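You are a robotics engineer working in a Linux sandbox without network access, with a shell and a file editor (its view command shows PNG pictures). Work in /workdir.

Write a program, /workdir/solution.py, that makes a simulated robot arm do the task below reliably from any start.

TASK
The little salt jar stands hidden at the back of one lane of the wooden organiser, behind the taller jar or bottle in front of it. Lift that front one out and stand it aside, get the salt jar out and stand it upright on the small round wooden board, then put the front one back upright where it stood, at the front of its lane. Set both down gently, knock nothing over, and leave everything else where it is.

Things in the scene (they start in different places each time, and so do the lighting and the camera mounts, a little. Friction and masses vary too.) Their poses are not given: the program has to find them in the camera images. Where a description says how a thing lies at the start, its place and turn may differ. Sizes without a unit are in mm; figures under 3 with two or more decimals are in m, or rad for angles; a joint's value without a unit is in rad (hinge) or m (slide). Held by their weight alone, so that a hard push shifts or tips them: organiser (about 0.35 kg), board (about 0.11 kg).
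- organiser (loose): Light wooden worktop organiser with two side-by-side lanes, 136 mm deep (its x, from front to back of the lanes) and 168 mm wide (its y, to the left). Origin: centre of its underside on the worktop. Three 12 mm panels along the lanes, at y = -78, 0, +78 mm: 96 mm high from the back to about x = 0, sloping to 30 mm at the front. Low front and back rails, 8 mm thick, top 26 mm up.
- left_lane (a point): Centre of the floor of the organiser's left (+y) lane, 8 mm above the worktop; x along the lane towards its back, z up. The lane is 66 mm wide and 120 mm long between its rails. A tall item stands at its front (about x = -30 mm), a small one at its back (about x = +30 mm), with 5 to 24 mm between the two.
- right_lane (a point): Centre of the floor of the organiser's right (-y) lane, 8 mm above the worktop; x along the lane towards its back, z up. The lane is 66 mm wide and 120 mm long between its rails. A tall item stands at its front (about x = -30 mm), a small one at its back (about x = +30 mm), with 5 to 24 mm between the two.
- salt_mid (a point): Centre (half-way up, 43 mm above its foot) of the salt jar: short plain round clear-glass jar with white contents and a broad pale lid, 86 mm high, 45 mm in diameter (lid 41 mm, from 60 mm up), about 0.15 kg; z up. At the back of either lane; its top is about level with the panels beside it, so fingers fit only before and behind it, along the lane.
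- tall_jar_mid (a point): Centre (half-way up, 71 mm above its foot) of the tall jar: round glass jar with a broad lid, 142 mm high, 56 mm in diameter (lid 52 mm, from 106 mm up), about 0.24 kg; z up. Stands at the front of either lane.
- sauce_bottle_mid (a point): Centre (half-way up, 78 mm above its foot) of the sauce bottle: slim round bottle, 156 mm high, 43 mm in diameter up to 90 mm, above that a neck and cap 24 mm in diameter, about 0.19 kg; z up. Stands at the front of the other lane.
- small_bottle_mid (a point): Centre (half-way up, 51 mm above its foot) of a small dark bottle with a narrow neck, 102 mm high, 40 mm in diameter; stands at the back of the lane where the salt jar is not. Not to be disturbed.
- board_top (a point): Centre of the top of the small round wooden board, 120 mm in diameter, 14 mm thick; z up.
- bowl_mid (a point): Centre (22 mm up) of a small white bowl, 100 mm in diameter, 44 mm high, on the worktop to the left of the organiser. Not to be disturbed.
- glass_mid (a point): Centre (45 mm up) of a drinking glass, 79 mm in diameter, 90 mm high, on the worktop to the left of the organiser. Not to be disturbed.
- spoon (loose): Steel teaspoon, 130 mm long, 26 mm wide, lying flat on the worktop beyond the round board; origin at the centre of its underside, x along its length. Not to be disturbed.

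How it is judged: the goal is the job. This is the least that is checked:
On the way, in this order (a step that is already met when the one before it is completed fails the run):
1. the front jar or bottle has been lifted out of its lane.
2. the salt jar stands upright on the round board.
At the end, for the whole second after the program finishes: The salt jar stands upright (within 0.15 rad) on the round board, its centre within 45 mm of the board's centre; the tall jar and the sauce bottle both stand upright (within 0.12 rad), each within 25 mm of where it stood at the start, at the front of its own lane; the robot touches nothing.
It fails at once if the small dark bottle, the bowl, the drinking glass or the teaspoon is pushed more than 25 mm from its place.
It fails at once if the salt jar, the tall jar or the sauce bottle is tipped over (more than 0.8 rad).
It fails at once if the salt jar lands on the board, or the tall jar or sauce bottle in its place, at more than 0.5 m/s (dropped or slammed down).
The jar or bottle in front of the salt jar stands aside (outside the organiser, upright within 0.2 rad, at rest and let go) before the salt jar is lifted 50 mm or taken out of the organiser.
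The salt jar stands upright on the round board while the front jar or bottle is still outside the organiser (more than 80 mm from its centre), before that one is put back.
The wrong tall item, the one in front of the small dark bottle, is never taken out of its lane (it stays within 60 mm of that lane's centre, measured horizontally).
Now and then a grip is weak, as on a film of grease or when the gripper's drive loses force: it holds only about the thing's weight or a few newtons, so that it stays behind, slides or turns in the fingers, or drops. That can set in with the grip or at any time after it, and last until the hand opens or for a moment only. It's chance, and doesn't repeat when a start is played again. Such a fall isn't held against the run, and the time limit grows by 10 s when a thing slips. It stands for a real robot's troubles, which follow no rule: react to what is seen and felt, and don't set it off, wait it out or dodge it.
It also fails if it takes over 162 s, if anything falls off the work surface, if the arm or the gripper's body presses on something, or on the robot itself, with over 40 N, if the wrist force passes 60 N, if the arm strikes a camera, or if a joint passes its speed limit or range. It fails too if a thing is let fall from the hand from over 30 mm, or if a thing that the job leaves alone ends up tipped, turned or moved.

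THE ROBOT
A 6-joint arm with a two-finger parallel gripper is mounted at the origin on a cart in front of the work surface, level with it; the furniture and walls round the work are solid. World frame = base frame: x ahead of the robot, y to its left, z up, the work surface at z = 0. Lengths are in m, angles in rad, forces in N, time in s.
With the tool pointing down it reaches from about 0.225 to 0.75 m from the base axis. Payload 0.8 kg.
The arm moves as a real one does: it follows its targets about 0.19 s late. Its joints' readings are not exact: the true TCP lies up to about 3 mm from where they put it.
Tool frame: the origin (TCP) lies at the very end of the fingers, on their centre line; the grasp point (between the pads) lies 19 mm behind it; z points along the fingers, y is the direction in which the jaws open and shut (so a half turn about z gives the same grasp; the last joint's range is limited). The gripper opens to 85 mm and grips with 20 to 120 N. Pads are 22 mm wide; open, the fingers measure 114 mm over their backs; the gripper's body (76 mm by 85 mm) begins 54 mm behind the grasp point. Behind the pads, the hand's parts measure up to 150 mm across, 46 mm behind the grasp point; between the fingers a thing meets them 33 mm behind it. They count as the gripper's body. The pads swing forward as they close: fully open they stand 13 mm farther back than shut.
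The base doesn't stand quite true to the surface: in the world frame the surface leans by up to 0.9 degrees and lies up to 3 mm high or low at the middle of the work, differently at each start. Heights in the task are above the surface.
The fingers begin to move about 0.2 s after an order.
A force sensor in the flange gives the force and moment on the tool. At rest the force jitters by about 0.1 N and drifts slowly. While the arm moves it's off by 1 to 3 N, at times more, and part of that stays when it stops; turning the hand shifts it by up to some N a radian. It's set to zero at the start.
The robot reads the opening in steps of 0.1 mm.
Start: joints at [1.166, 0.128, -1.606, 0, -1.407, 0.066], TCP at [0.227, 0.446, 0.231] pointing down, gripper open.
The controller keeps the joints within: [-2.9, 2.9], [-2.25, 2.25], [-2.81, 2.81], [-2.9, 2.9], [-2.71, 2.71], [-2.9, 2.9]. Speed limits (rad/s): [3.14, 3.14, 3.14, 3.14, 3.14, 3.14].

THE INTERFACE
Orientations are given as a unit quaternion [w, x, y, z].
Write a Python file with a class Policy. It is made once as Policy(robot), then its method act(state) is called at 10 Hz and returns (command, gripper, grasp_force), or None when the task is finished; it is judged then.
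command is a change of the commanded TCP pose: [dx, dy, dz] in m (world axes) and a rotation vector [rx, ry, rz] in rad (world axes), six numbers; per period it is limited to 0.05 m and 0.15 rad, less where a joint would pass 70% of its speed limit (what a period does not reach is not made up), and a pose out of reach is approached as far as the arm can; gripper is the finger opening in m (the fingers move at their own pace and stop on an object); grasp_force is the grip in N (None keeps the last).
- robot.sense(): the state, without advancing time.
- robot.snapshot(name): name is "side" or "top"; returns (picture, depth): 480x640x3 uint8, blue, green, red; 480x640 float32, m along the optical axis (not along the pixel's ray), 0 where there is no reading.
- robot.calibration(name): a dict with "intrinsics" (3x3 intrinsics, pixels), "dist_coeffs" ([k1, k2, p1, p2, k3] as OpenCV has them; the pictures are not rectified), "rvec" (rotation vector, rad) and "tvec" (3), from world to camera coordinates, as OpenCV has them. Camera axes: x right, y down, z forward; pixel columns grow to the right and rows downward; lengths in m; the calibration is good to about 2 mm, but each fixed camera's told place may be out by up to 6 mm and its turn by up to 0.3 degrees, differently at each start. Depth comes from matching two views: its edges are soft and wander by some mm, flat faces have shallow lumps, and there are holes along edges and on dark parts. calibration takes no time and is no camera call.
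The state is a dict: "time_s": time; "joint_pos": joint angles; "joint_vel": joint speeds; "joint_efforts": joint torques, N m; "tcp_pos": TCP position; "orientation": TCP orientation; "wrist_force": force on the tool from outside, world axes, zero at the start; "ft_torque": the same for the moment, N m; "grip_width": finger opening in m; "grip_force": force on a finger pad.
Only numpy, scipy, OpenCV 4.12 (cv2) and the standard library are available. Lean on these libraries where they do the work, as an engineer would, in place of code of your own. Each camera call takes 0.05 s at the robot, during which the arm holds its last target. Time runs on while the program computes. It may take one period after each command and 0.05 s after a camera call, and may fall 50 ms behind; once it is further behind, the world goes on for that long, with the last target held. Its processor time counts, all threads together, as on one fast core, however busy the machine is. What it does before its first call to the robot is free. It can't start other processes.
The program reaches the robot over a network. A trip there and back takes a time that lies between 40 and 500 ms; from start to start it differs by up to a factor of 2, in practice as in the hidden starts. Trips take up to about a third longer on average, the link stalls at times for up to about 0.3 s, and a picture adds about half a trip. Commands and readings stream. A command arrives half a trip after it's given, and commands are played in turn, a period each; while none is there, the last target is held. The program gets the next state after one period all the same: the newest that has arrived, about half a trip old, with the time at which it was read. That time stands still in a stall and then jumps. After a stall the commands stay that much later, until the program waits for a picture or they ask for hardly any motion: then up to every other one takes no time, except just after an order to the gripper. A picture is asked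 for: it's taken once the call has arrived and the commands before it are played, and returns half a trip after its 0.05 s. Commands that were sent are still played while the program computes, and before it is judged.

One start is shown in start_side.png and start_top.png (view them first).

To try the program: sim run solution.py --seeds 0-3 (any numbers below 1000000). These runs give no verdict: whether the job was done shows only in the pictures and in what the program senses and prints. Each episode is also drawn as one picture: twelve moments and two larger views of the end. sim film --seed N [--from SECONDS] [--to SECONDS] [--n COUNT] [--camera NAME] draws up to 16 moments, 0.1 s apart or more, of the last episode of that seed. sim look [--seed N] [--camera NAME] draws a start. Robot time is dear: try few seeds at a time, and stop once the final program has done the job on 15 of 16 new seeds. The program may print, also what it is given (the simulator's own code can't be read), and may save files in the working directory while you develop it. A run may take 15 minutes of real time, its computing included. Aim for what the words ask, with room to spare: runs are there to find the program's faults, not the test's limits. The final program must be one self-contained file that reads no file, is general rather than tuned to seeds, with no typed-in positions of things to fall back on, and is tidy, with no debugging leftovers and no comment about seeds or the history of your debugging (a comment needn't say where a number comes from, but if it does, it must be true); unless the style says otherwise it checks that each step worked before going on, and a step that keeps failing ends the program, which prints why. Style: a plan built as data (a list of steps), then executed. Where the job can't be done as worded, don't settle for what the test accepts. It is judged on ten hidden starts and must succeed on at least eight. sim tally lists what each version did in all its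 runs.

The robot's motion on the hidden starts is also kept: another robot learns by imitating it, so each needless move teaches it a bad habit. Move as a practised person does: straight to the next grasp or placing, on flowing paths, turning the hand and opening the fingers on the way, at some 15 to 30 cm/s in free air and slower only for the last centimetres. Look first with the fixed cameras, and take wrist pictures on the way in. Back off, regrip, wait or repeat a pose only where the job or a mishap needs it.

View /workdir/start_side.png

View /workdir/start_top.png

```bash
cd /workdir; ls -la; sim --help; sim run --help; sim look --help; sim film --help; nproc; python3 -V; python3 -c "import scipy, numpy; print(scipy.__version__, numpy.__version__)"; pip list 2>/dev/null
```

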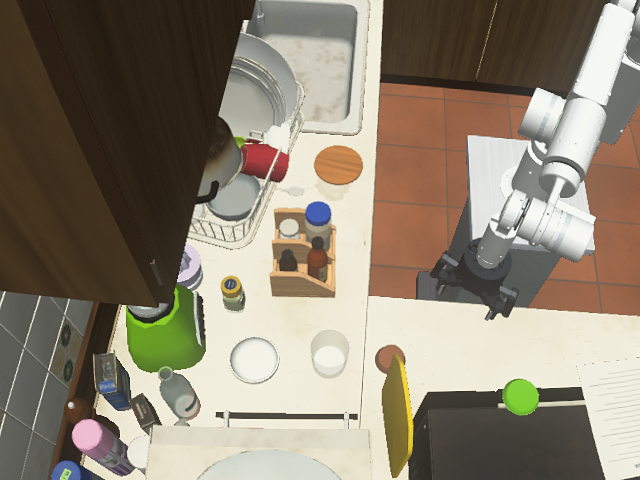

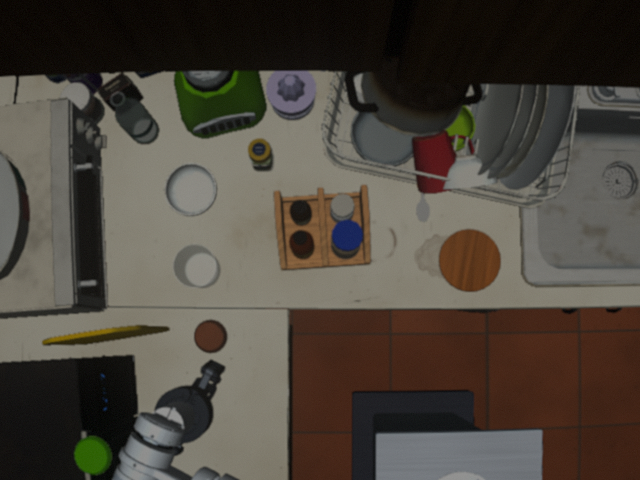

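```text
total 812
drwxr-xr-x  3 agent agent   4096 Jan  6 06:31 .
drwxr-xr-x 23 root  root    4096 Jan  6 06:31 ..
drwxr-xr-x  2 agent agent   4096 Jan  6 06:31 pics
-rw-r--r--  1 agent agent 393070 Jan  1  1970 start_side.png
-rw-r--r--  1 agent agent 422346 Jan  1  1970 start_top.png
usage: sim [-h] {run,look,film,tally} ...

positional arguments:
  {run,look,film,tally}

options:
  -h, --help            show this help message and exit
usage: sim run [-h] [--seeds SEEDS] [--film] program

positional arguments:
  program

options:
  -h, --help     show this help message and exit
  --seeds SEEDS
  --film
usage: sim look [-h] [--seed SEED] [--camera CAMERA]

options:
  -h, --help       show this help message and exit
  --seed SEED
  --camera CAMERA
usage: sim film [-h] [--seed SEED] [--from START] [--to STOP] [--n N]
                [--camera CAMERA]

options:
  -h, --help       show this help message and exit
  --seed SEED
  --from START
  --to STOP
  --n N
  --camera CAMERA
4
Python 3.13.15
1.16.1 2.3.5
```

```bash
cd /workdir; mkdir -p data; cat > cap.py <<'E'
import numpy as np, pickle, os, time
class Policy:
    def __init__(s, robot):
        s.r=robot
    def act(s, st):
        d={'st':st}
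        for n in('top','side'):
            d[n]=[s.r.snapshot(n) for _ in range(2)]; d[n+'_cal']=s.r.calibration(n)
            print(s.r.sense()['time_s'])
        k=len(os.listdir('/workdir/data'))
        pickle.dump(d,open('/workdir/data/c%02d_%d.pkl'%(k,os.getpid()),'wb'))
        print(st,d['top_cal'],d['side_cal'])
        return None
E
time sim run cap.py --seeds 0-1; ls data pics
```

```text
seed 0: ran (3.71 s)
  peaks (forces smoothed over 0.04 s; joint_speed as a share of its limit): {'wrist_N': 0.02, 'joint_speed': 0.0}
  printed:
    1.0333
    2.2083
    {'time_s': 0.0, 'joint_pos': array([ 1.16568564e+00,  1.28220364e-01, -1.60727680e+00,  1.52597683e-04,
           -1.40698709e+00,  6.58557086e-02]), 'joint_vel': array([ 3.90653898e-04, -3.52430110e-04, -1.31331269e-03, -5.27566964e-04,
           -5.68642492e-05,  4.74909101e-05]), 'joint_efforts': array([-2.84587875e-02, -1.79240696e+01,  1.26851197e+01, -5.46416006e-01,
           -2.05260954e-02,  5.36611313e-03]), 'tcp_pos': array([0.22664985, 0.44532095, 0.23087289]), 'orientation': array([ 1.96000560e-04,  8.52523133e-01,  5.22689299e-01, -4.07413936e-04]), 'wrist_force': array([0., 0., 0.]), 'ft_torque': array([-3.27308889e-05, -4.60534064e-04,  2.78581845e-04]), 'grip_force': 0.0, 'grip_width': 0.08535} {'intrinsics': array([[735.45312583,   0.        , 328.76689609],
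           [  0.        , 735.45312583, 241.02150258],
           [  0.        ,   0.        ,   1.        ]]), 'dist_coeffs': array([-0.24396645,  0.        ,  0.        ,  0.        ,  0.        ]), 'rvec': array([ 2.15411972, -2.14931297,  0.13192502]), 'tvec': array([0.26311379, 0.53229952, 1.3270066 ])} {'intrinsics': array([[628.23194944,   0.        , 315.07206188],
           [  0.        , 628.23194944, 242.86963268],
           [  0.        ,   0.        ,   1.        ]]), 'dist_coeffs': array([-0.19987412,  0.        ,  0.        ,  0.        ,  0.        ]), 'rvec': array([ 0.15751514, -2.98508997,  0.84560266]), 'tvec': array([ 0.52725768, -0.11166624,  1.48399419])}
seed 1: ran (4.66 s)
  peaks (forces smoothed over 0.04 s; joint_speed as a share of its limit): {'wrist_N': 0.02, 'joint_speed': 0.0}
  printed:
    1.3583
    3.0
    {'time_s': 0.0, 'joint_pos': array([ 1.16571601e+00,  1.28240941e-01, -1.60730930e+00,  1.38153793e-04,
           -1.40698860e+00,  6.59103518e-02]), 'joint_vel': array([-1.41978535e-04, -3.92180641e-05,  1.70158190e-05,  2.77685342e-05,
            5.60127398e-04,  8.71096172e-04]), 'joint_efforts': array([-1.79085571e-01, -1.76893299e+01,  1.27434993e+01, -5.60500263e-01,
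            1.83305445e-02,  1.24112677e-02]), 'tcp_pos': array([0.22663518, 0.44531421, 0.23084856]), 'orientation': array([ 2.17598704e-04,  8.52528850e-01,  5.22679951e-01, -4.25573547e-04]), 'wrist_force': array([0., 0., 0.]), 'ft_torque': array([0.00533785, 0.00355836, 0.00201136]), 'grip_force': 0.0, 'grip_width': 0.08535} {'intrinsics': array([[735.45312583,   0.        , 328.76689609],
           [  0.        , 735.45312583, 241.02150258],
           [  0.        ,   0.        ,   1.        ]]), 'dist_coeffs': array([-0.24396645,  0.        ,  0.        ,  0.        ,  0.        ]), 'rvec': array([ 2.15663659, -2.19776367,  0.10765742]), 'tvec': array([0.25650861, 0.49390583, 1.3421924 ])} {'intrinsics': array([[628.23194944,   0.        , 315.07206188],
           [  0.        , 628.23194944, 242.86963268],
           [  0.        ,   0.        ,   1.        ]]), 'dist_coeffs': array([-0.19987412,  0.        ,  0.        ,  0.        ,  0.        ]), 'rvec': array([ 0.12770556, -3.0056763 ,  0.85597674]), 'tvec': array([ 0.52062405, -0.11856903,  1.51737354])}
2 run
data:
c00_883.pkl
c01_881.pkl

pics:

real	0m10.861s
user	0m0.033s
sys	0m0.004s
```

```bash
cd /workdir; sim run cap.py --seeds 2-9 | grep -E "^seed"; ls data pics; sim look --seed 1 --camera wrist; sim look --seed 1; sim tally
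```

```text
seed 2: ran (4.1 s)
seed 3: ran (3.65 s)
seed 4: ran (3.93 s)
seed 5: ran (4.05 s)
seed 6: ran (4.18 s)
seed 7: ran (3.96 s)
seed 8: ran (4.73 s)
seed 9: ran (3.67 s)
data:
c00_883.pkl
c01_881.pkl
c02_924.pkl
c03_919.pkl
c04_918.pkl
c05_921.pkl
c06_955.pkl
c07_961.pkl
c08_952.pkl
c09_958.pkl

pics:
picture: /workdir/pics/look_2.png
version 1, cap.py: 10 runs, on seeds 0-9; peak wrist force 0 N, highest fall 0 mm, largest shift of a thing to be left alone 0 mm
The program as it stands hasn't run.
refused: cameras: side, top
```

```bash
cd /workdir; cat > viz.py <<'E'
import numpy as np, cv2, pickle, glob
def cloud(dep,cal):
    v,u=np.mgrid[:480,:640]
    n=cv2.undistortPointsIter(np.c_[u.ravel(),v.ravel()].astype(float)[:,None],cal['intrinsics'],cal['dist_coeffs'],None,None,(3,20,1e-9)).reshape(480,640,2)
    pc=np.dstack([n,np.ones((480,640))])*dep[...,None]
    R=cv2.Rodrigues(np.array(cal['rvec']))[0]
    return (pc-cal['tvec'])@R, -R.T@cal['tvec']
if __name__=='__main__':
  fs=sorted(glob.glob('data/c*.pkl'))
  for cam,(x0,x1,y0,y1) in(('top',(150,550,120,330)),('side',(180,400,120,330))):
    rows=[]
    for f in fs:
        d=pickle.load(open(f,'rb')); im,dep=d[cam][0]
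        P,c=cloud(dep,d[cam+'_cal']); print(f,cam,c)
        h=cv2.applyColorMap(np.clip((P[...,2]+.02)/.2*255,0,255).astype('u1'),cv2.COLORMAP_TURBO); h[dep==0]=0
        rows.append(np.hstack([im[y0:y1,x0:x1],h[y0:y1,x0:x1]]))
    cv2.imwrite(f'pics/{cam}.png',cv2.resize(np.hstack([np.vstack(rows[:5]),np.vstack(rows[5:10])]),None,fx=1.25,fy=1.25))
E
python3 viz.py
```

View /workdir/pics/top.png

View /workdir/pics/side.png

View /workdir/pics/look_2.png

```text
data/c00_883.pkl top [0.35655053 0.2552802  1.38608149]
data/c01_881.pkl top [0.37310223 0.25729467 1.38051232]
data/c02_924.pkl top [0.3316334  0.23679895 1.40585604]
data/c03_919.pkl top [0.33663992 0.24216408 1.39768212]
data/c04_918.pkl top [0.33852499 0.23399277 1.40651511]
data/c05_921.pkl top [0.36998503 0.25900351 1.37959901]
data/c06_955.pkl top [0.3470269  0.24964562 1.37474483]
data/c07_961.pkl top [0.34224157 0.25752962 1.40598011]
data/c08_952.pkl top [0.35416225 0.23332843 1.4080983 ]
data/c09_958.pkl top [0.33878281 0.26339585 1.39850278]
data/c00_883.pkl side [0.4234921  0.92436858 1.20785179]
data/c01_881.pkl side [0.45595547 0.94042638 1.22279733]
data/c02_924.pkl side [0.4530582  0.91443961 1.21537011]
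data/c03_919.pkl side [0.40471666 0.92666915 1.21352493]
data/c04_918.pkl side [0.44261748 0.92166193 1.22403852]
data/c05_921.pkl side [0.44152539 0.9439442  1.22563904]
data/c06_955.pkl side [0.41614844 0.90055726 1.20178259]
data/c07_961.pkl side [0.45306392 0.92160473 1.20369578]
data/c08_952.pkl side [0.4389412  0.92539867 1.22992847]
data/c09_958.pkl side [0.4571969  0.94498214 1.21484442]
```

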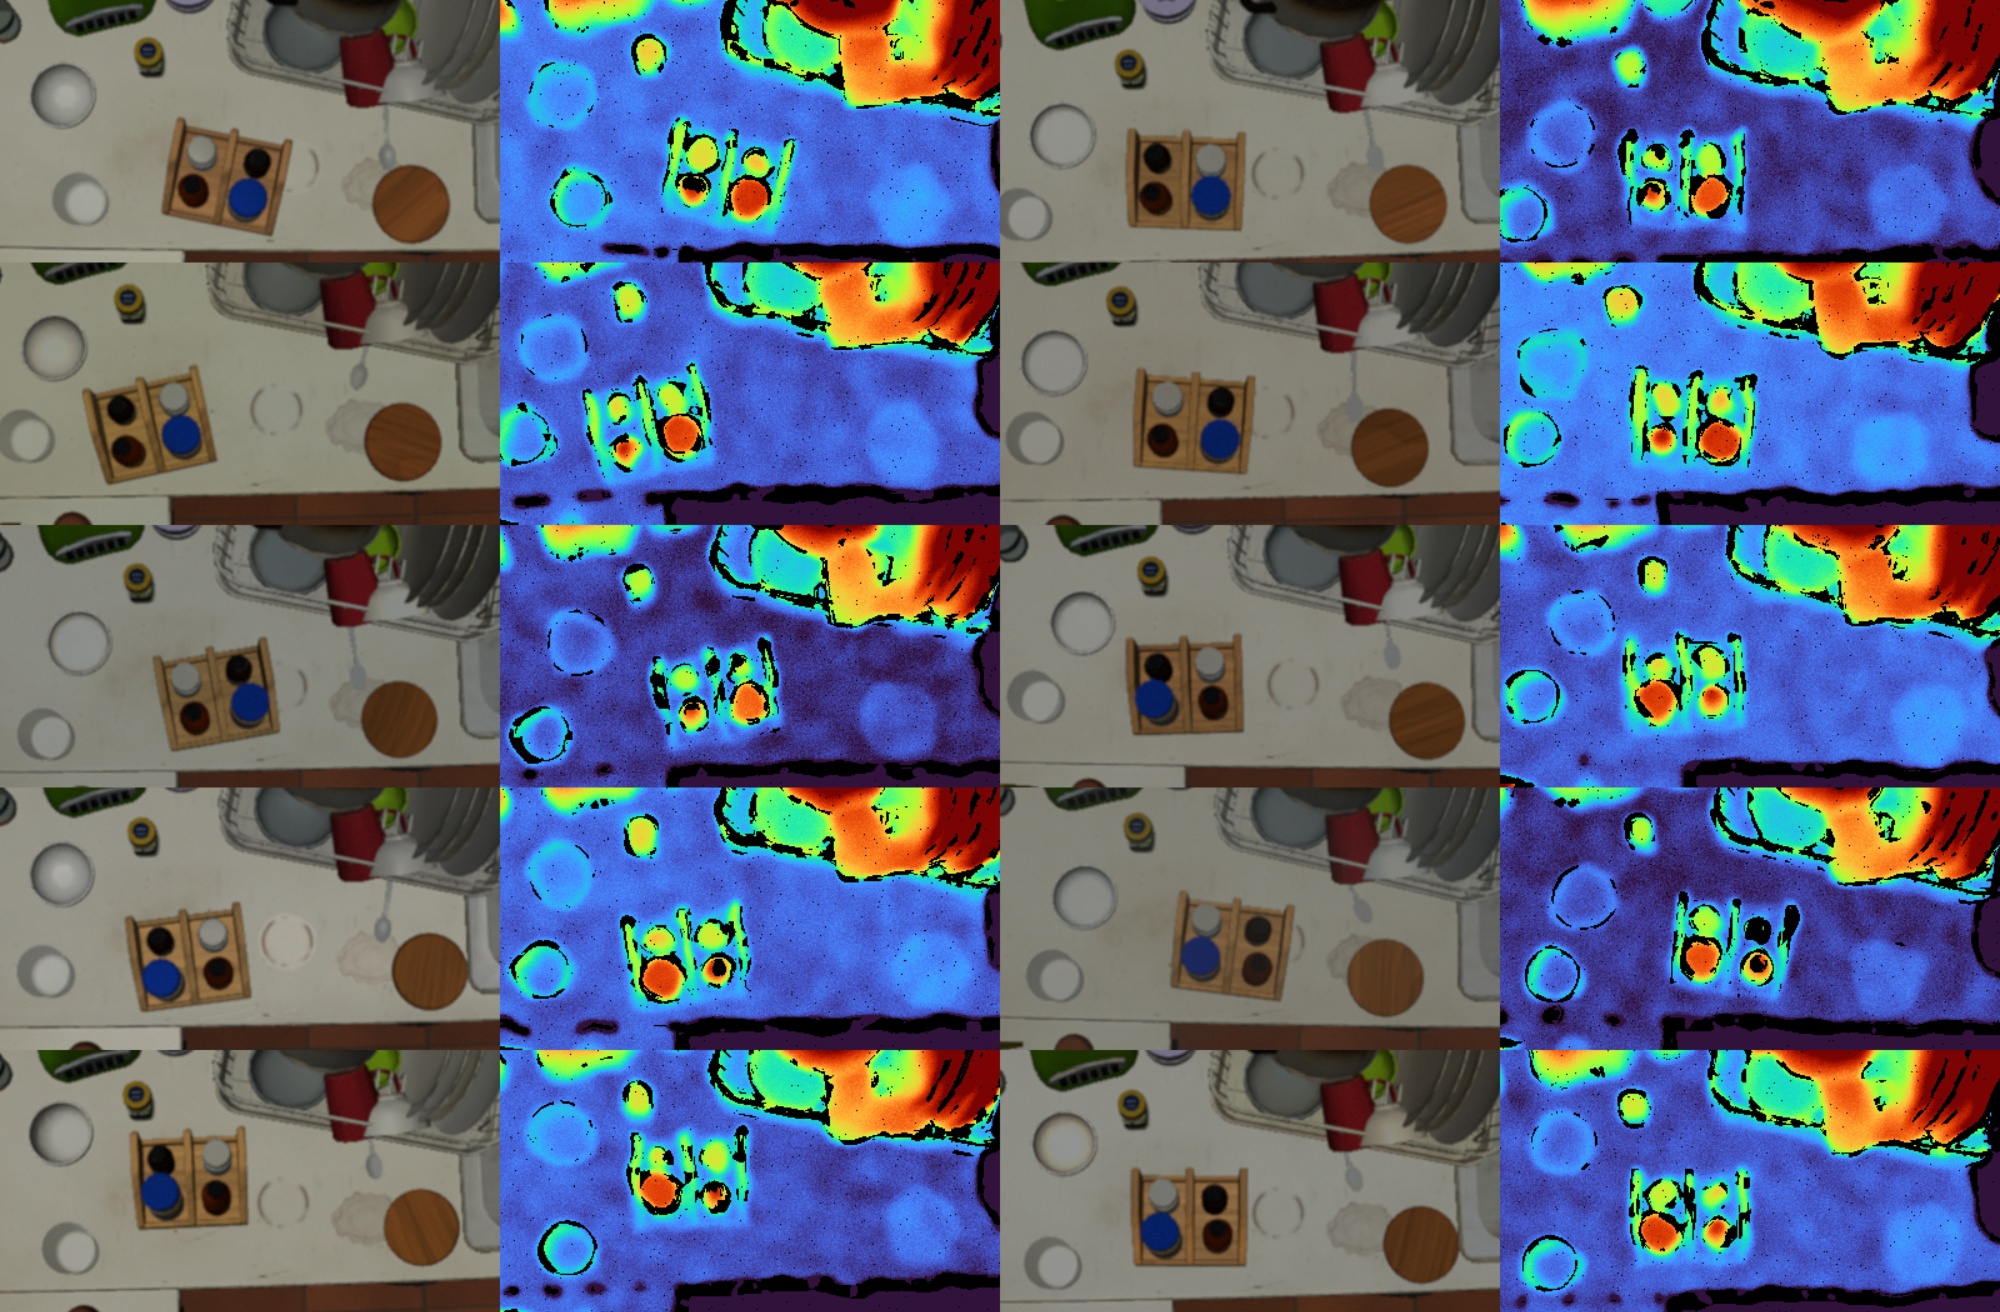

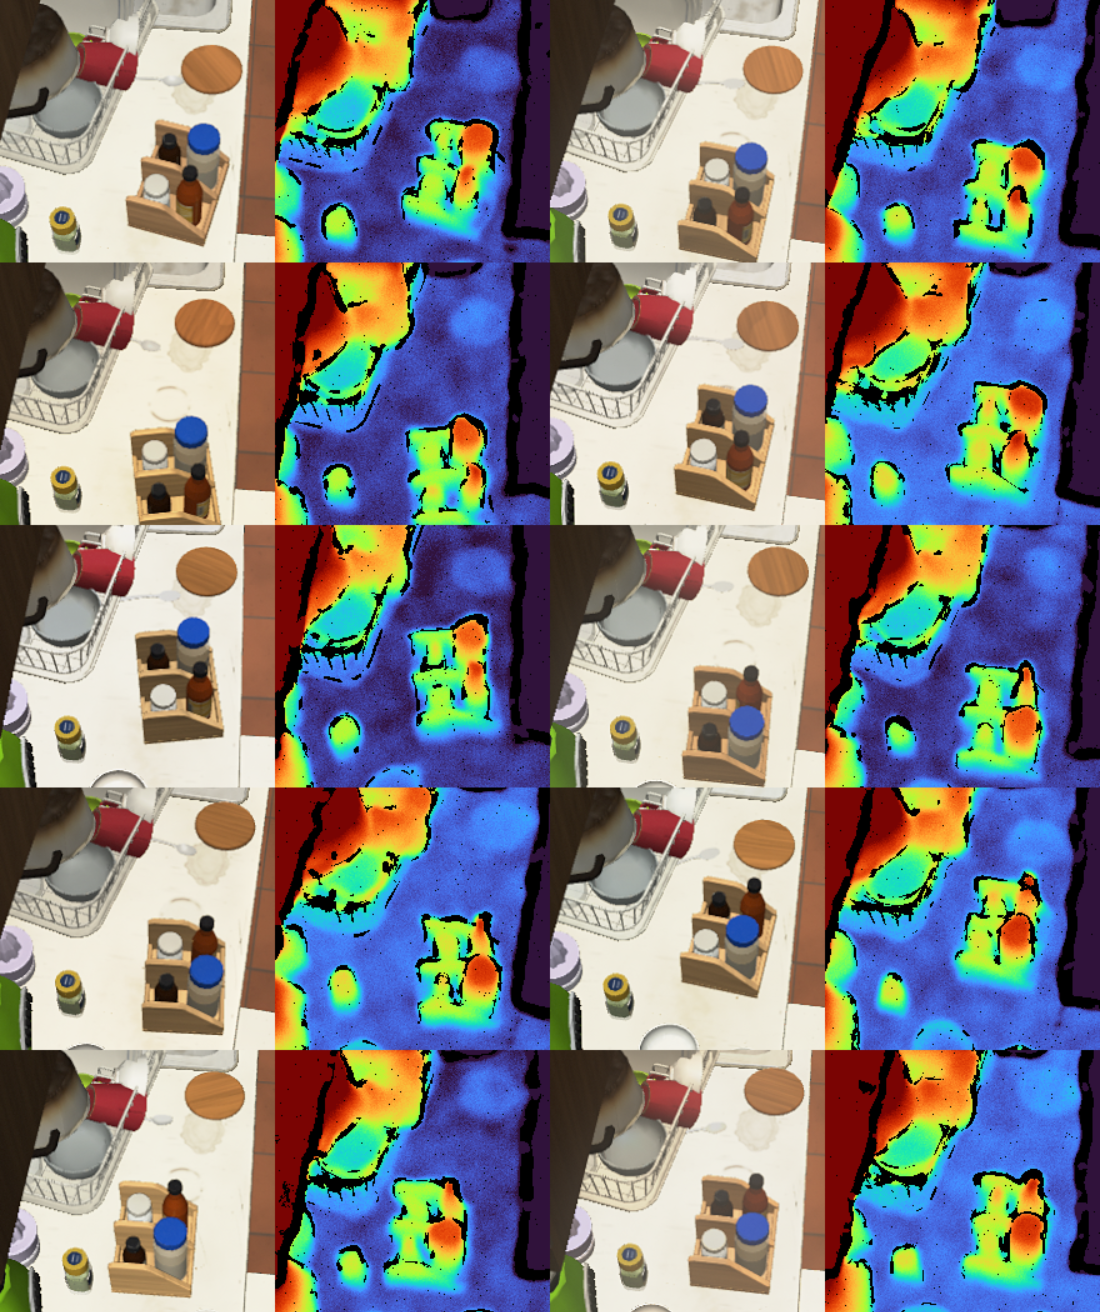

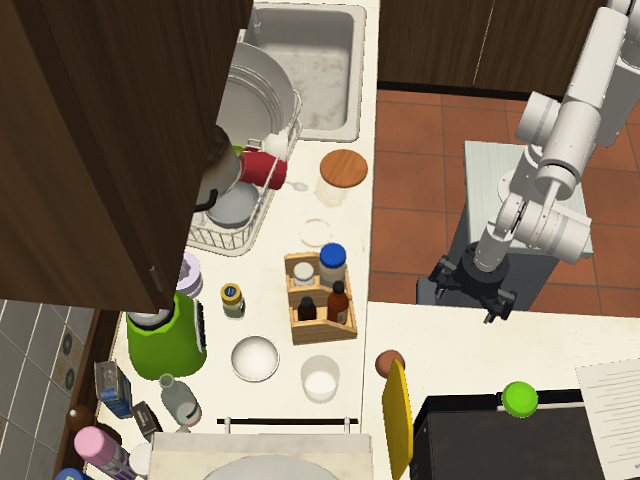

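```bash
cd /workdir; cat > viz2.py <<'E'
from viz import *
fs=sorted(glob.glob('data/c*.pkl'))
d=pickle.load(open(fs[1],'rb'))
S=1000; H=np.full((1000,1200),-1.);C=np.zeros((1000,1200,3),'u1')
for cam in('top','side'):
    im,dep=d[cam][0];P,c=cloud(dep,d[cam+'_cal']);m=dep>0;p=P[m];col=im[m]
    o=np.argsort(p[:,2]);p=p[o];col=col[o]
    r=((0.95-p[:,0])*S).astype(int);q=((0.8-p[:,1])*S).astype(int)
    for dr in (0,1):
      for dq in(0,1):
        k=(r+dr>=0)&(r+dr<1000)&(q+dq>=0)&(q+dq<1200)
        rr,qq,z,cc=r[k]+dr,q[k]+dq,p[k,2],col[k]; u=z>H[rr,qq]; H[rr[u],qq[u]]=z[u];C[rr[u],qq[u]]=cc[u]
    hi=p[(p[:,2]>.35)&(p[:,0]>.5)]; print(cam,hi.min(0),np.percentile(hi[:,0],[1,5,50]),np.percentile(hi[:,2],[1,5,50]))
h=cv2.applyColorMap(np.clip((H+.02)/.4*255,0,255).astype('u1'),cv2.COLORMAP_TURBO)
for I in(h,C):
  for x in np.arange(0,.95,.1): cv2.line(I,(0,int((.95-x)*S)),(1200,int((.95-x)*S)),(255,255,255));cv2.putText(I,'%.1f'%x,(0,int((.95-x)*S)),0,.6,(0,0,255),2)
  for y in np.arange(-.4,.8,.1): cv2.line(I,(int((.8-y)*S),0),(int((.8-y)*S),1000),(255,255,255));cv2.putText(I,'%.1f'%y,(int((.8-y)*S),20),0,.6,(0,0,255),2)
cv2.imwrite('pics/w.png',np.vstack([h[:800],C[:800]]))
rows=[]
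for cam in('top','side'):
  r=[]
  for f in [fs[i] for i in (0,1,3,7)]:
    d=pickle.load(open(f,'rb')); im,dep=d[cam][0];cal=d[cam+'_cal']
    u,v=cv2.projectPoints(np.array([[.46,.27,.07]]),cal['rvec'],cal['tvec'],cal['intrinsics'],cal['dist_coeffs'])[0].ravel().astype(int)
    r.append(cv2.resize(im[v-65:v+60,u-62:u+63],None,fx=4,fy=4,interpolation=cv2.INTER_CUBIC))
  rows.append(np.hstack(r))
cv2.imwrite('pics/z.png',np.vstack(rows))
E
python3 viz2.py
```

View /workdir/pics/w.png

View /workdir/pics/z.png

```text
top [ 0.59324023 -0.15323919  0.35028003] [0.61324795 0.61615777 0.62215535] [0.57754758 0.62434797 0.73572863]
side [ 0.62156175 -0.13374832  0.35000121] [0.62558093 0.62821181 0.63591005] [0.37109614 0.6193655  0.80675246]
```

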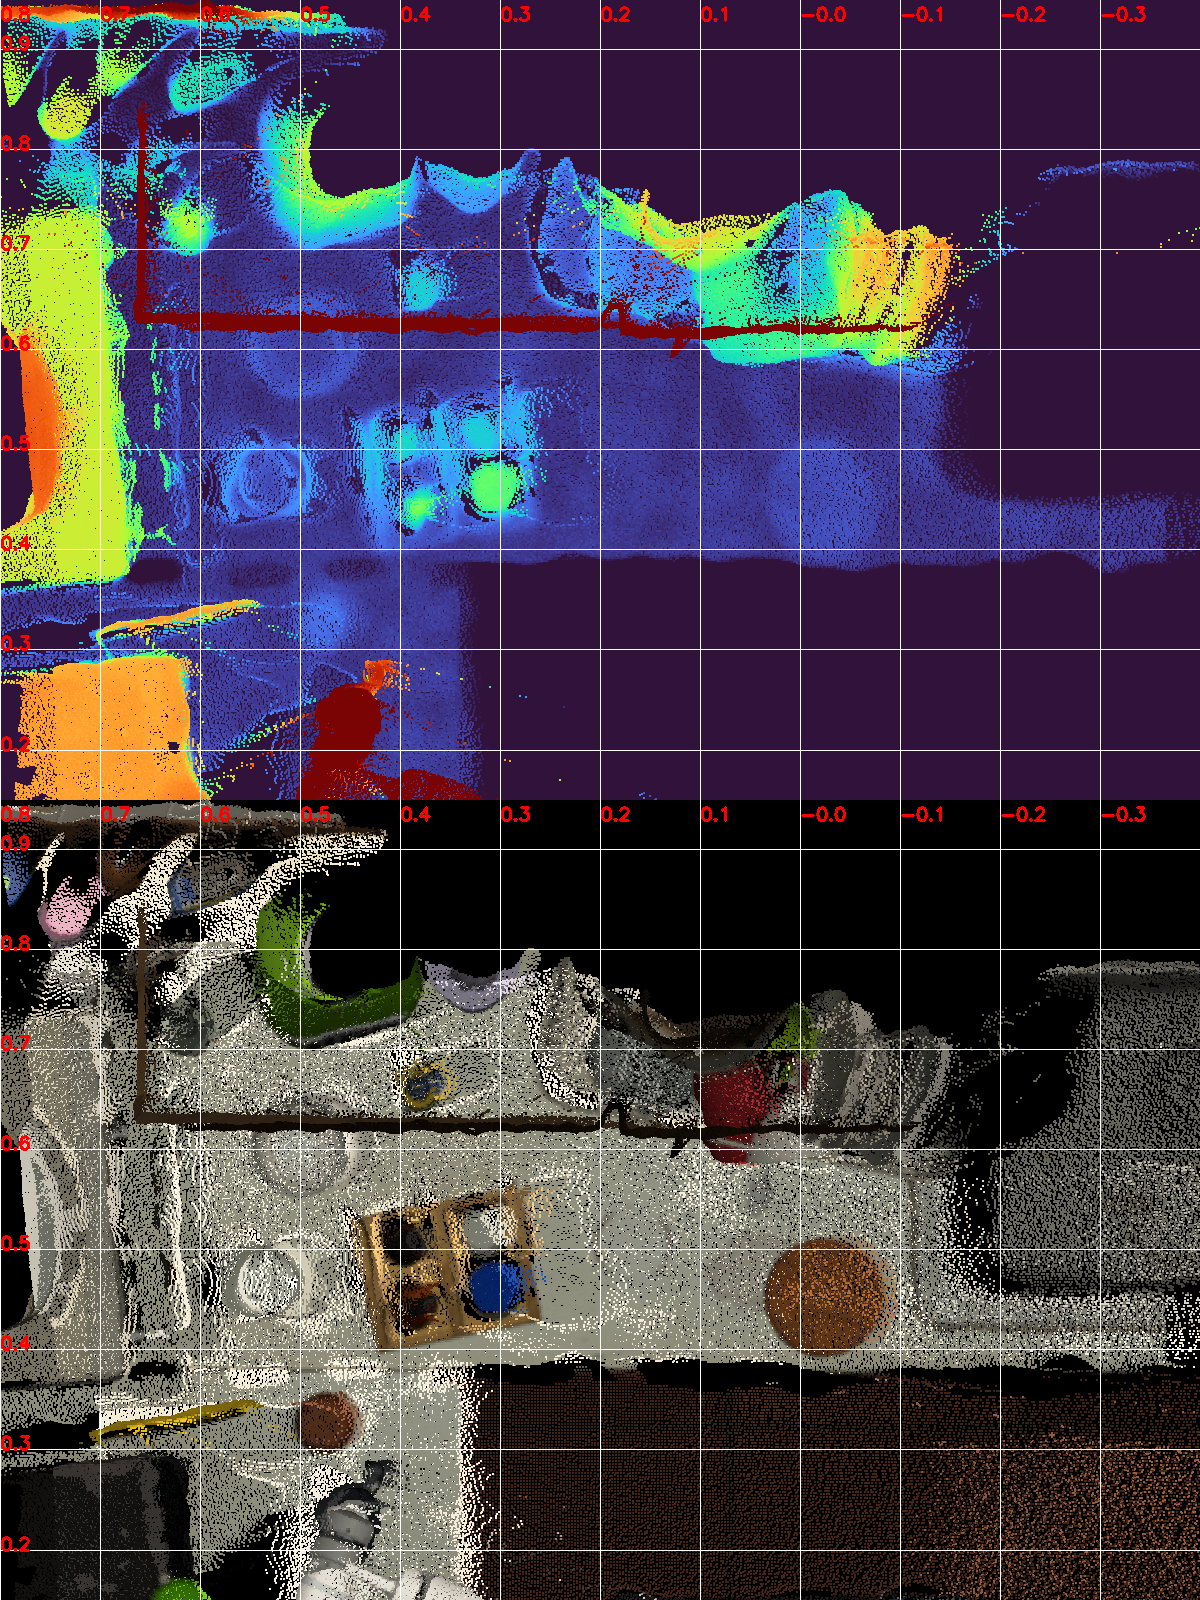

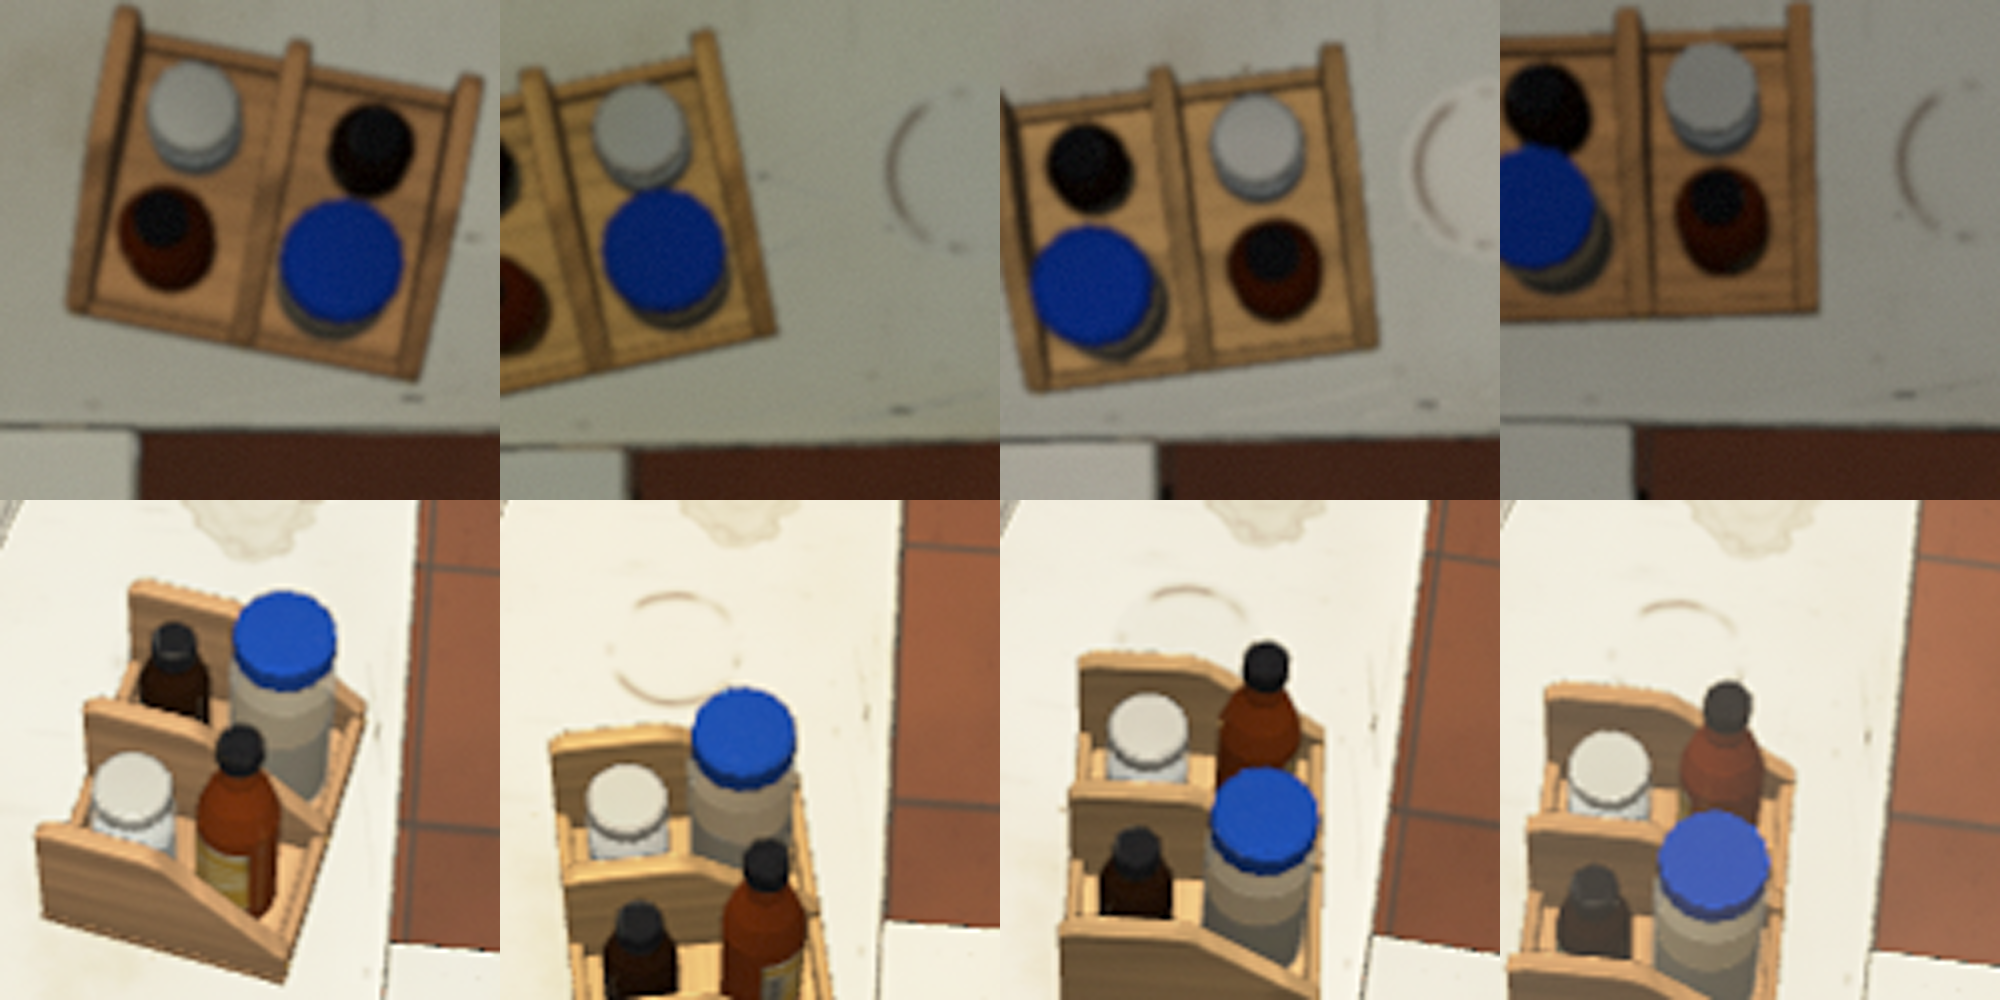

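```bash
cd /workdir; cat > viz3.py <<'E'
from viz import *
from scipy.spatial.transform import Rotation as Ro
np.set_printoptions(precision=1,suppress=True)
fs=sorted(glob.glob('data/c*.pkl'))
def proj(p,cal): return cv2.projectPoints(np.array(p,float).reshape(-1,3),cal['rvec'],cal['tvec'],cal['intrinsics'],cal['dist_coeffs'])[0].reshape(-1,2)
for f in fs:
    d=pickle.load(open(f,'rb'));o=[]
    for cam in('top','side'):
        im,dep=d[cam][0];P,c=cloud(dep,d[cam+'_cal'])
        m=(dep>0)&(abs(P[...,2])<.015)&(P[...,0]>.41)&(P[...,0]<.62)&(P[...,1]>-.1)&(P[...,1]<.6)&(im.min(2)>.7*im.max(2))
        p=P[m]
        for _ in range(4):
            A=np.c_[p[:,:2]-[.48,.25],np.ones(len(p))];k=np.linalg.lstsq(A,p[:,2],rcond=None)[0];r=p[:,2]-A@k;p=p[abs(r)<2.5*r.std()]
        b=im.astype(float);m=(b[...,0]>1.6*b[...,2])&(b[...,0]>50)&(abs(P[...,0]-.46)<.1)&(abs(P[...,1]-.3)<.2)&(dep>0)
        z=.145+k[2];q=c+(P[m]-c)*((z-c[2])/(P[m][:,2]-c[2]))[:,None]
        o.append(q.mean(0));print(cam,k*1e3,'%.1f'%(r.std()*1e3),np.median(P[m][:,2])*1e3,end=' | ')
    print((o[0]-o[1])*1e3, np.abs(d['top'][0][1]-d['top'][1][1])[200:300,380:430].mean())
rows=[]
for cam in('top','side'):
  r=[]
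  for f in [fs[i] for i in (0,1,3,7)]:
    d=pickle.load(open(f,'rb')); im,dep=d[cam][0];cal=d[cam+'_cal'];st=d['st'];R=Ro.from_quat(st['orientation'],scalar_first=True)
    u,v=proj(st['tcp_pos']+[0,0,.08],cal)[0].astype(int)
    I=cv2.warpAffine(im,np.array([[4,0,-4*(u-62.)],[0,4,-4*(v-62)]]),(500,500),flags=cv2.INTER_CUBIC)
    I=(255*(I/255.)**.6).astype('u1')
    for q in proj(st['tcp_pos']+R.apply([[x,y,z] for x in(-.011,.011) for y in(-.0425,.0425) for z in(-.013,)]),cal): cv2.circle(I,((q-[u-62,v-62])*4).astype(int),2,(0,0,255),-1)
    r.append(I)
  rows.append(np.hstack(r))
cv2.imwrite('pics/z.png',np.vstack(rows))
E
python3 viz3.py
```

View /workdir/pics/z.png

```text
top [-1.6  8.3  5.6] 3.9 151.47668818723847 | side [-9.5  7.9 -7.6] 3.9 140.21088015344984 | [ 4.  -4.8 13.2] 0.04387309
top [-9.6  4.9  1. ] 4.4 145.44433208906892 | side [-16.6   3.3  -4.9] 4.5 139.67355806283445 | [-2.2  5.6  6. ] 0.033395927
top [-1.1 10.2 -8.1] 4.1 132.73706654805585 | side [-4.9 10.8 -7.9] 4.6 134.04757976183635 | [ 0.2 -1.6 -0.2] 0.016665885
top [23.9  1.2  3. ] 4.2 145.82706552453038 | side [17.4 -3.2  1.6] 4.2 147.43315415668894 | [-1.  -9.7  1.3] 0.015580335
top [ 8.8 15.  -1.4] 4.2 144.5640164233575 | side [19.4 12.6 -5.1] 3.7 140.75009945682237 | [-0.1 -6.9  3.7] 0.01536345
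top [-3.2  4.6 -6.2] 5.0 139.8821115886861 | side [-20.5   5.2   0.2] 4.9 144.71169257828066 | [-6.3  2.3 -6.3] 0.024899218
top [7.9 7.  9.4] 3.1 152.00625275702447 | side [12.3  8.7  6. ] 3.7 152.3649314332888 | [ -4.6 -11.    3.3] 0.017247496
top [ 1.9 -5.8  3. ] 4.2 146.6939322432 | side [-4.   1.1 -6.8] 4.6 137.84536080239715 | [ 6.  -7.4  9.8] 0.019122962
top [-9.   2.9 -7.8] 4.2 139.6383674980738 | side [-14.7   2.6   3.2] 4.6 150.23996981908073 | [ -5.5 -11.  -11. ] 0.035404675
top [-10.1  -4.6  -0.6] 4.2 146.5759684933069 | side [-5.5 -1.3  6.4] 3.8 151.29195632142444 | [-1.3 -1.  -7. ] 0.02309437
```

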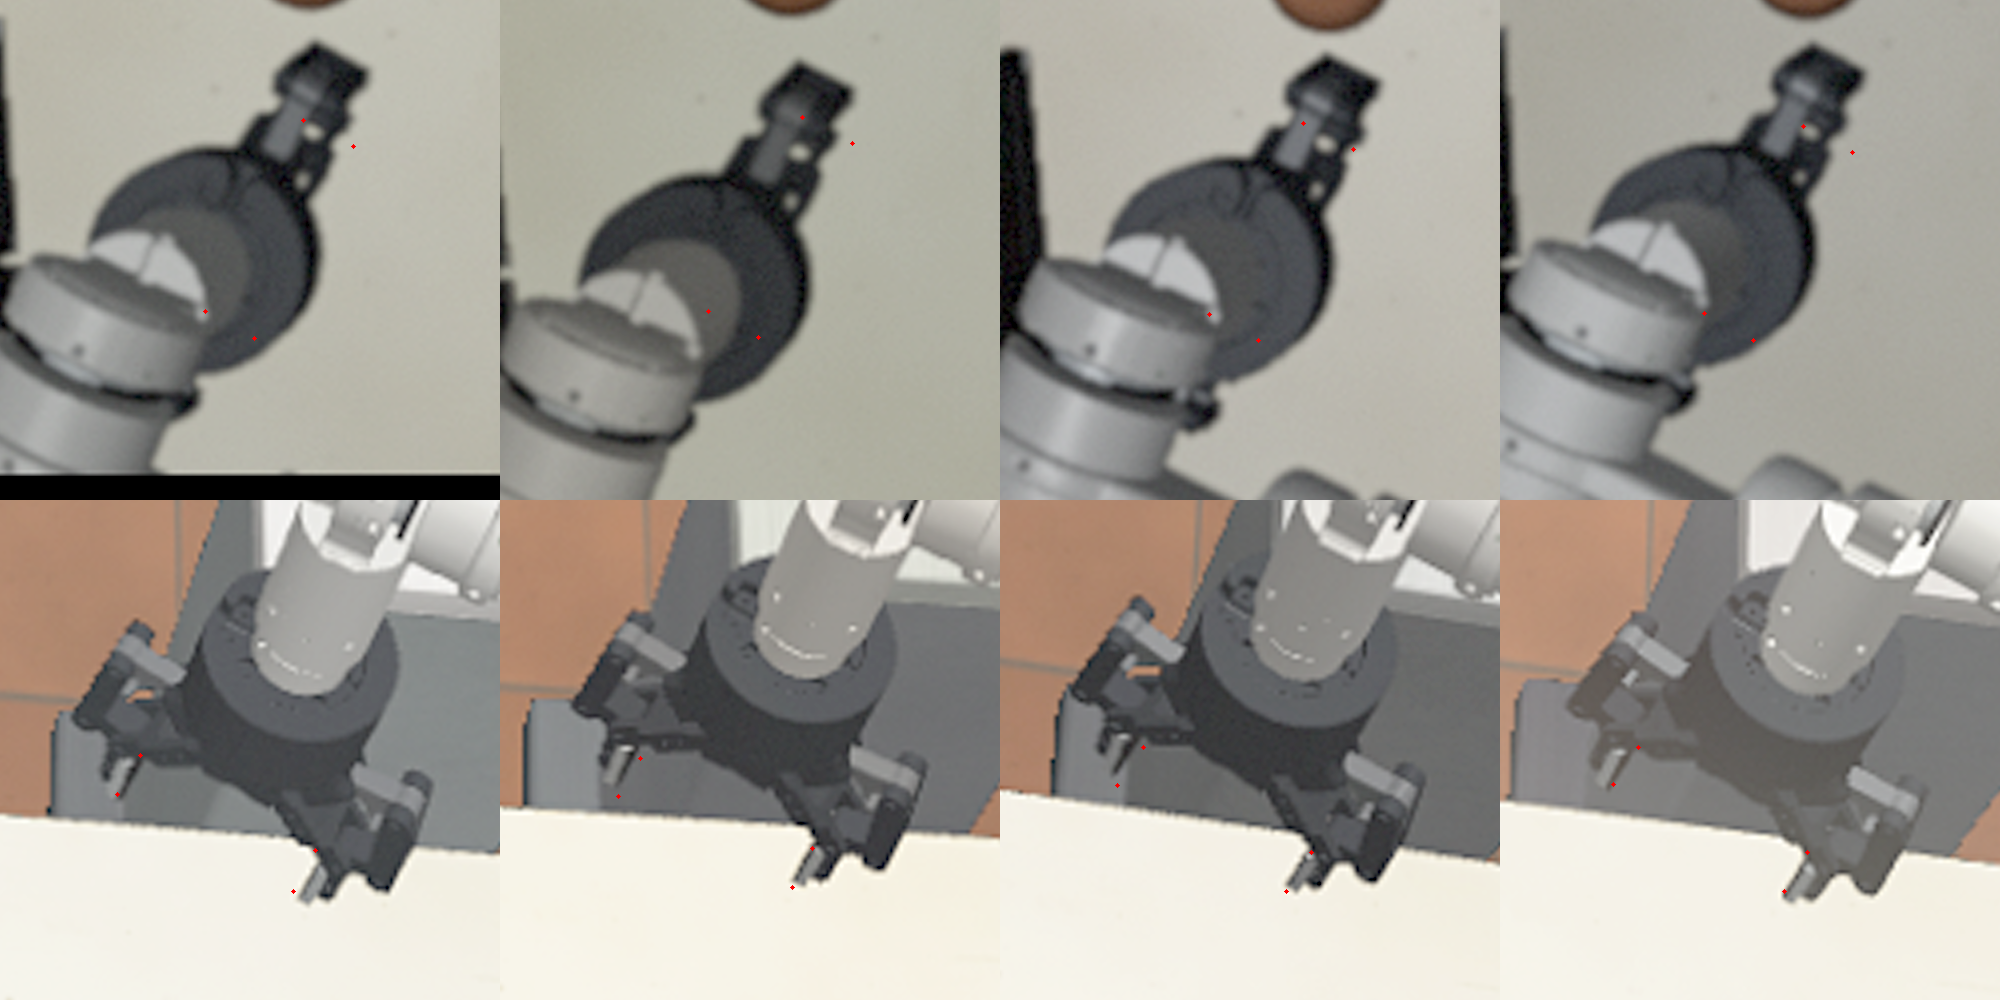

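```bash
cd /workdir; cat > viz4.py <<'E'
from viz import *
from scipy.spatial.transform import Rotation as Ro
np.set_printoptions(precision=1,suppress=True)
fs=sorted(glob.glob('data/c*.pkl'))
def proj(p,cal): return cv2.projectPoints(np.array(p,float).reshape(-1,3),cal['rvec'],cal['tvec'],cal['intrinsics'],cal['dist_coeffs'])[0].reshape(-1,2)
# mean rectified view of the hand, in a vertical plane through the tool axis
acc=[];hs=[]
for f in fs:
    d=pickle.load(open(f,'rb'));t=d['st']['tcp_pos'];o=[]
    for cam in('top','side'):
        im,dep=d[cam][0];P,c=cloud(dep,d[cam+'_cal']);rr=np.hypot(*(P[...,:2]-t[:2]).transpose(2,0,1))
        m=(dep>0)&(rr>.026)&(rr<.038)&(P[...,2]-t[2]>.12)&(P[...,2]-t[2]<.2)&(im.max(2)<(60 if cam=='top' else 110))
        o.append(np.percentile(P[m][:,2]-t[2],[50,75])*1e3)
    print(o)
d=pickle.load(open(fs[0],'rb'));t=d['st']['tcp_pos'];out=[]
for cam in('top','side'):
    im,dep=d[cam][0];cal=d[cam+'_cal'];u,v=proj(t+[0,0,.14],cal)[0].astype(int)
    I=cv2.warpAffine(im,np.array([[10,0,-10*(u-45.)],[0,10,-10*(v-45)]]),(900,900),flags=cv2.INTER_CUBIC);I=(255*(I/255.)**.6).astype('u1')
    a=np.linspace(0,6.283,90)
    for h,col in((.12,(0,255,0)),(.16,(0,0,255))):
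      for q in proj(t+np.c_[.044*np.cos(a),.044*np.sin(a),0*a+h],cal): cv2.circle(I,((q-[u-45,v-45])*10).astype(int),2,col,-1)
    out.append(I)
cv2.imwrite('pics/z.png',np.hstack(out))
E
python3 viz4.py
```

View /workdir/pics/z.png

```text
[array([177.1, 181.5]), array([155.2, 162.6])]
[array([163.3, 169.8]), array([162.1, 167.9])]
[array([159.3, 164.1]), array([157.5, 165.4])]
[array([175.1, 178.1]), array([173. , 175.5])]
[array([170.9, 174.7]), array([164.8, 167.6])]
[array([154.8, 161.6]), array([160.3, 169. ])]
[array([174.2, 177.4]), array([174.1, 176.1])]
[array([171.8, 176. ]), array([161.6, 165.1])]
[array([154.9, 159.9]), array([170.1, 172.6])]
[array([174.2, 176.7]), array([165.3, 174.5])]
```

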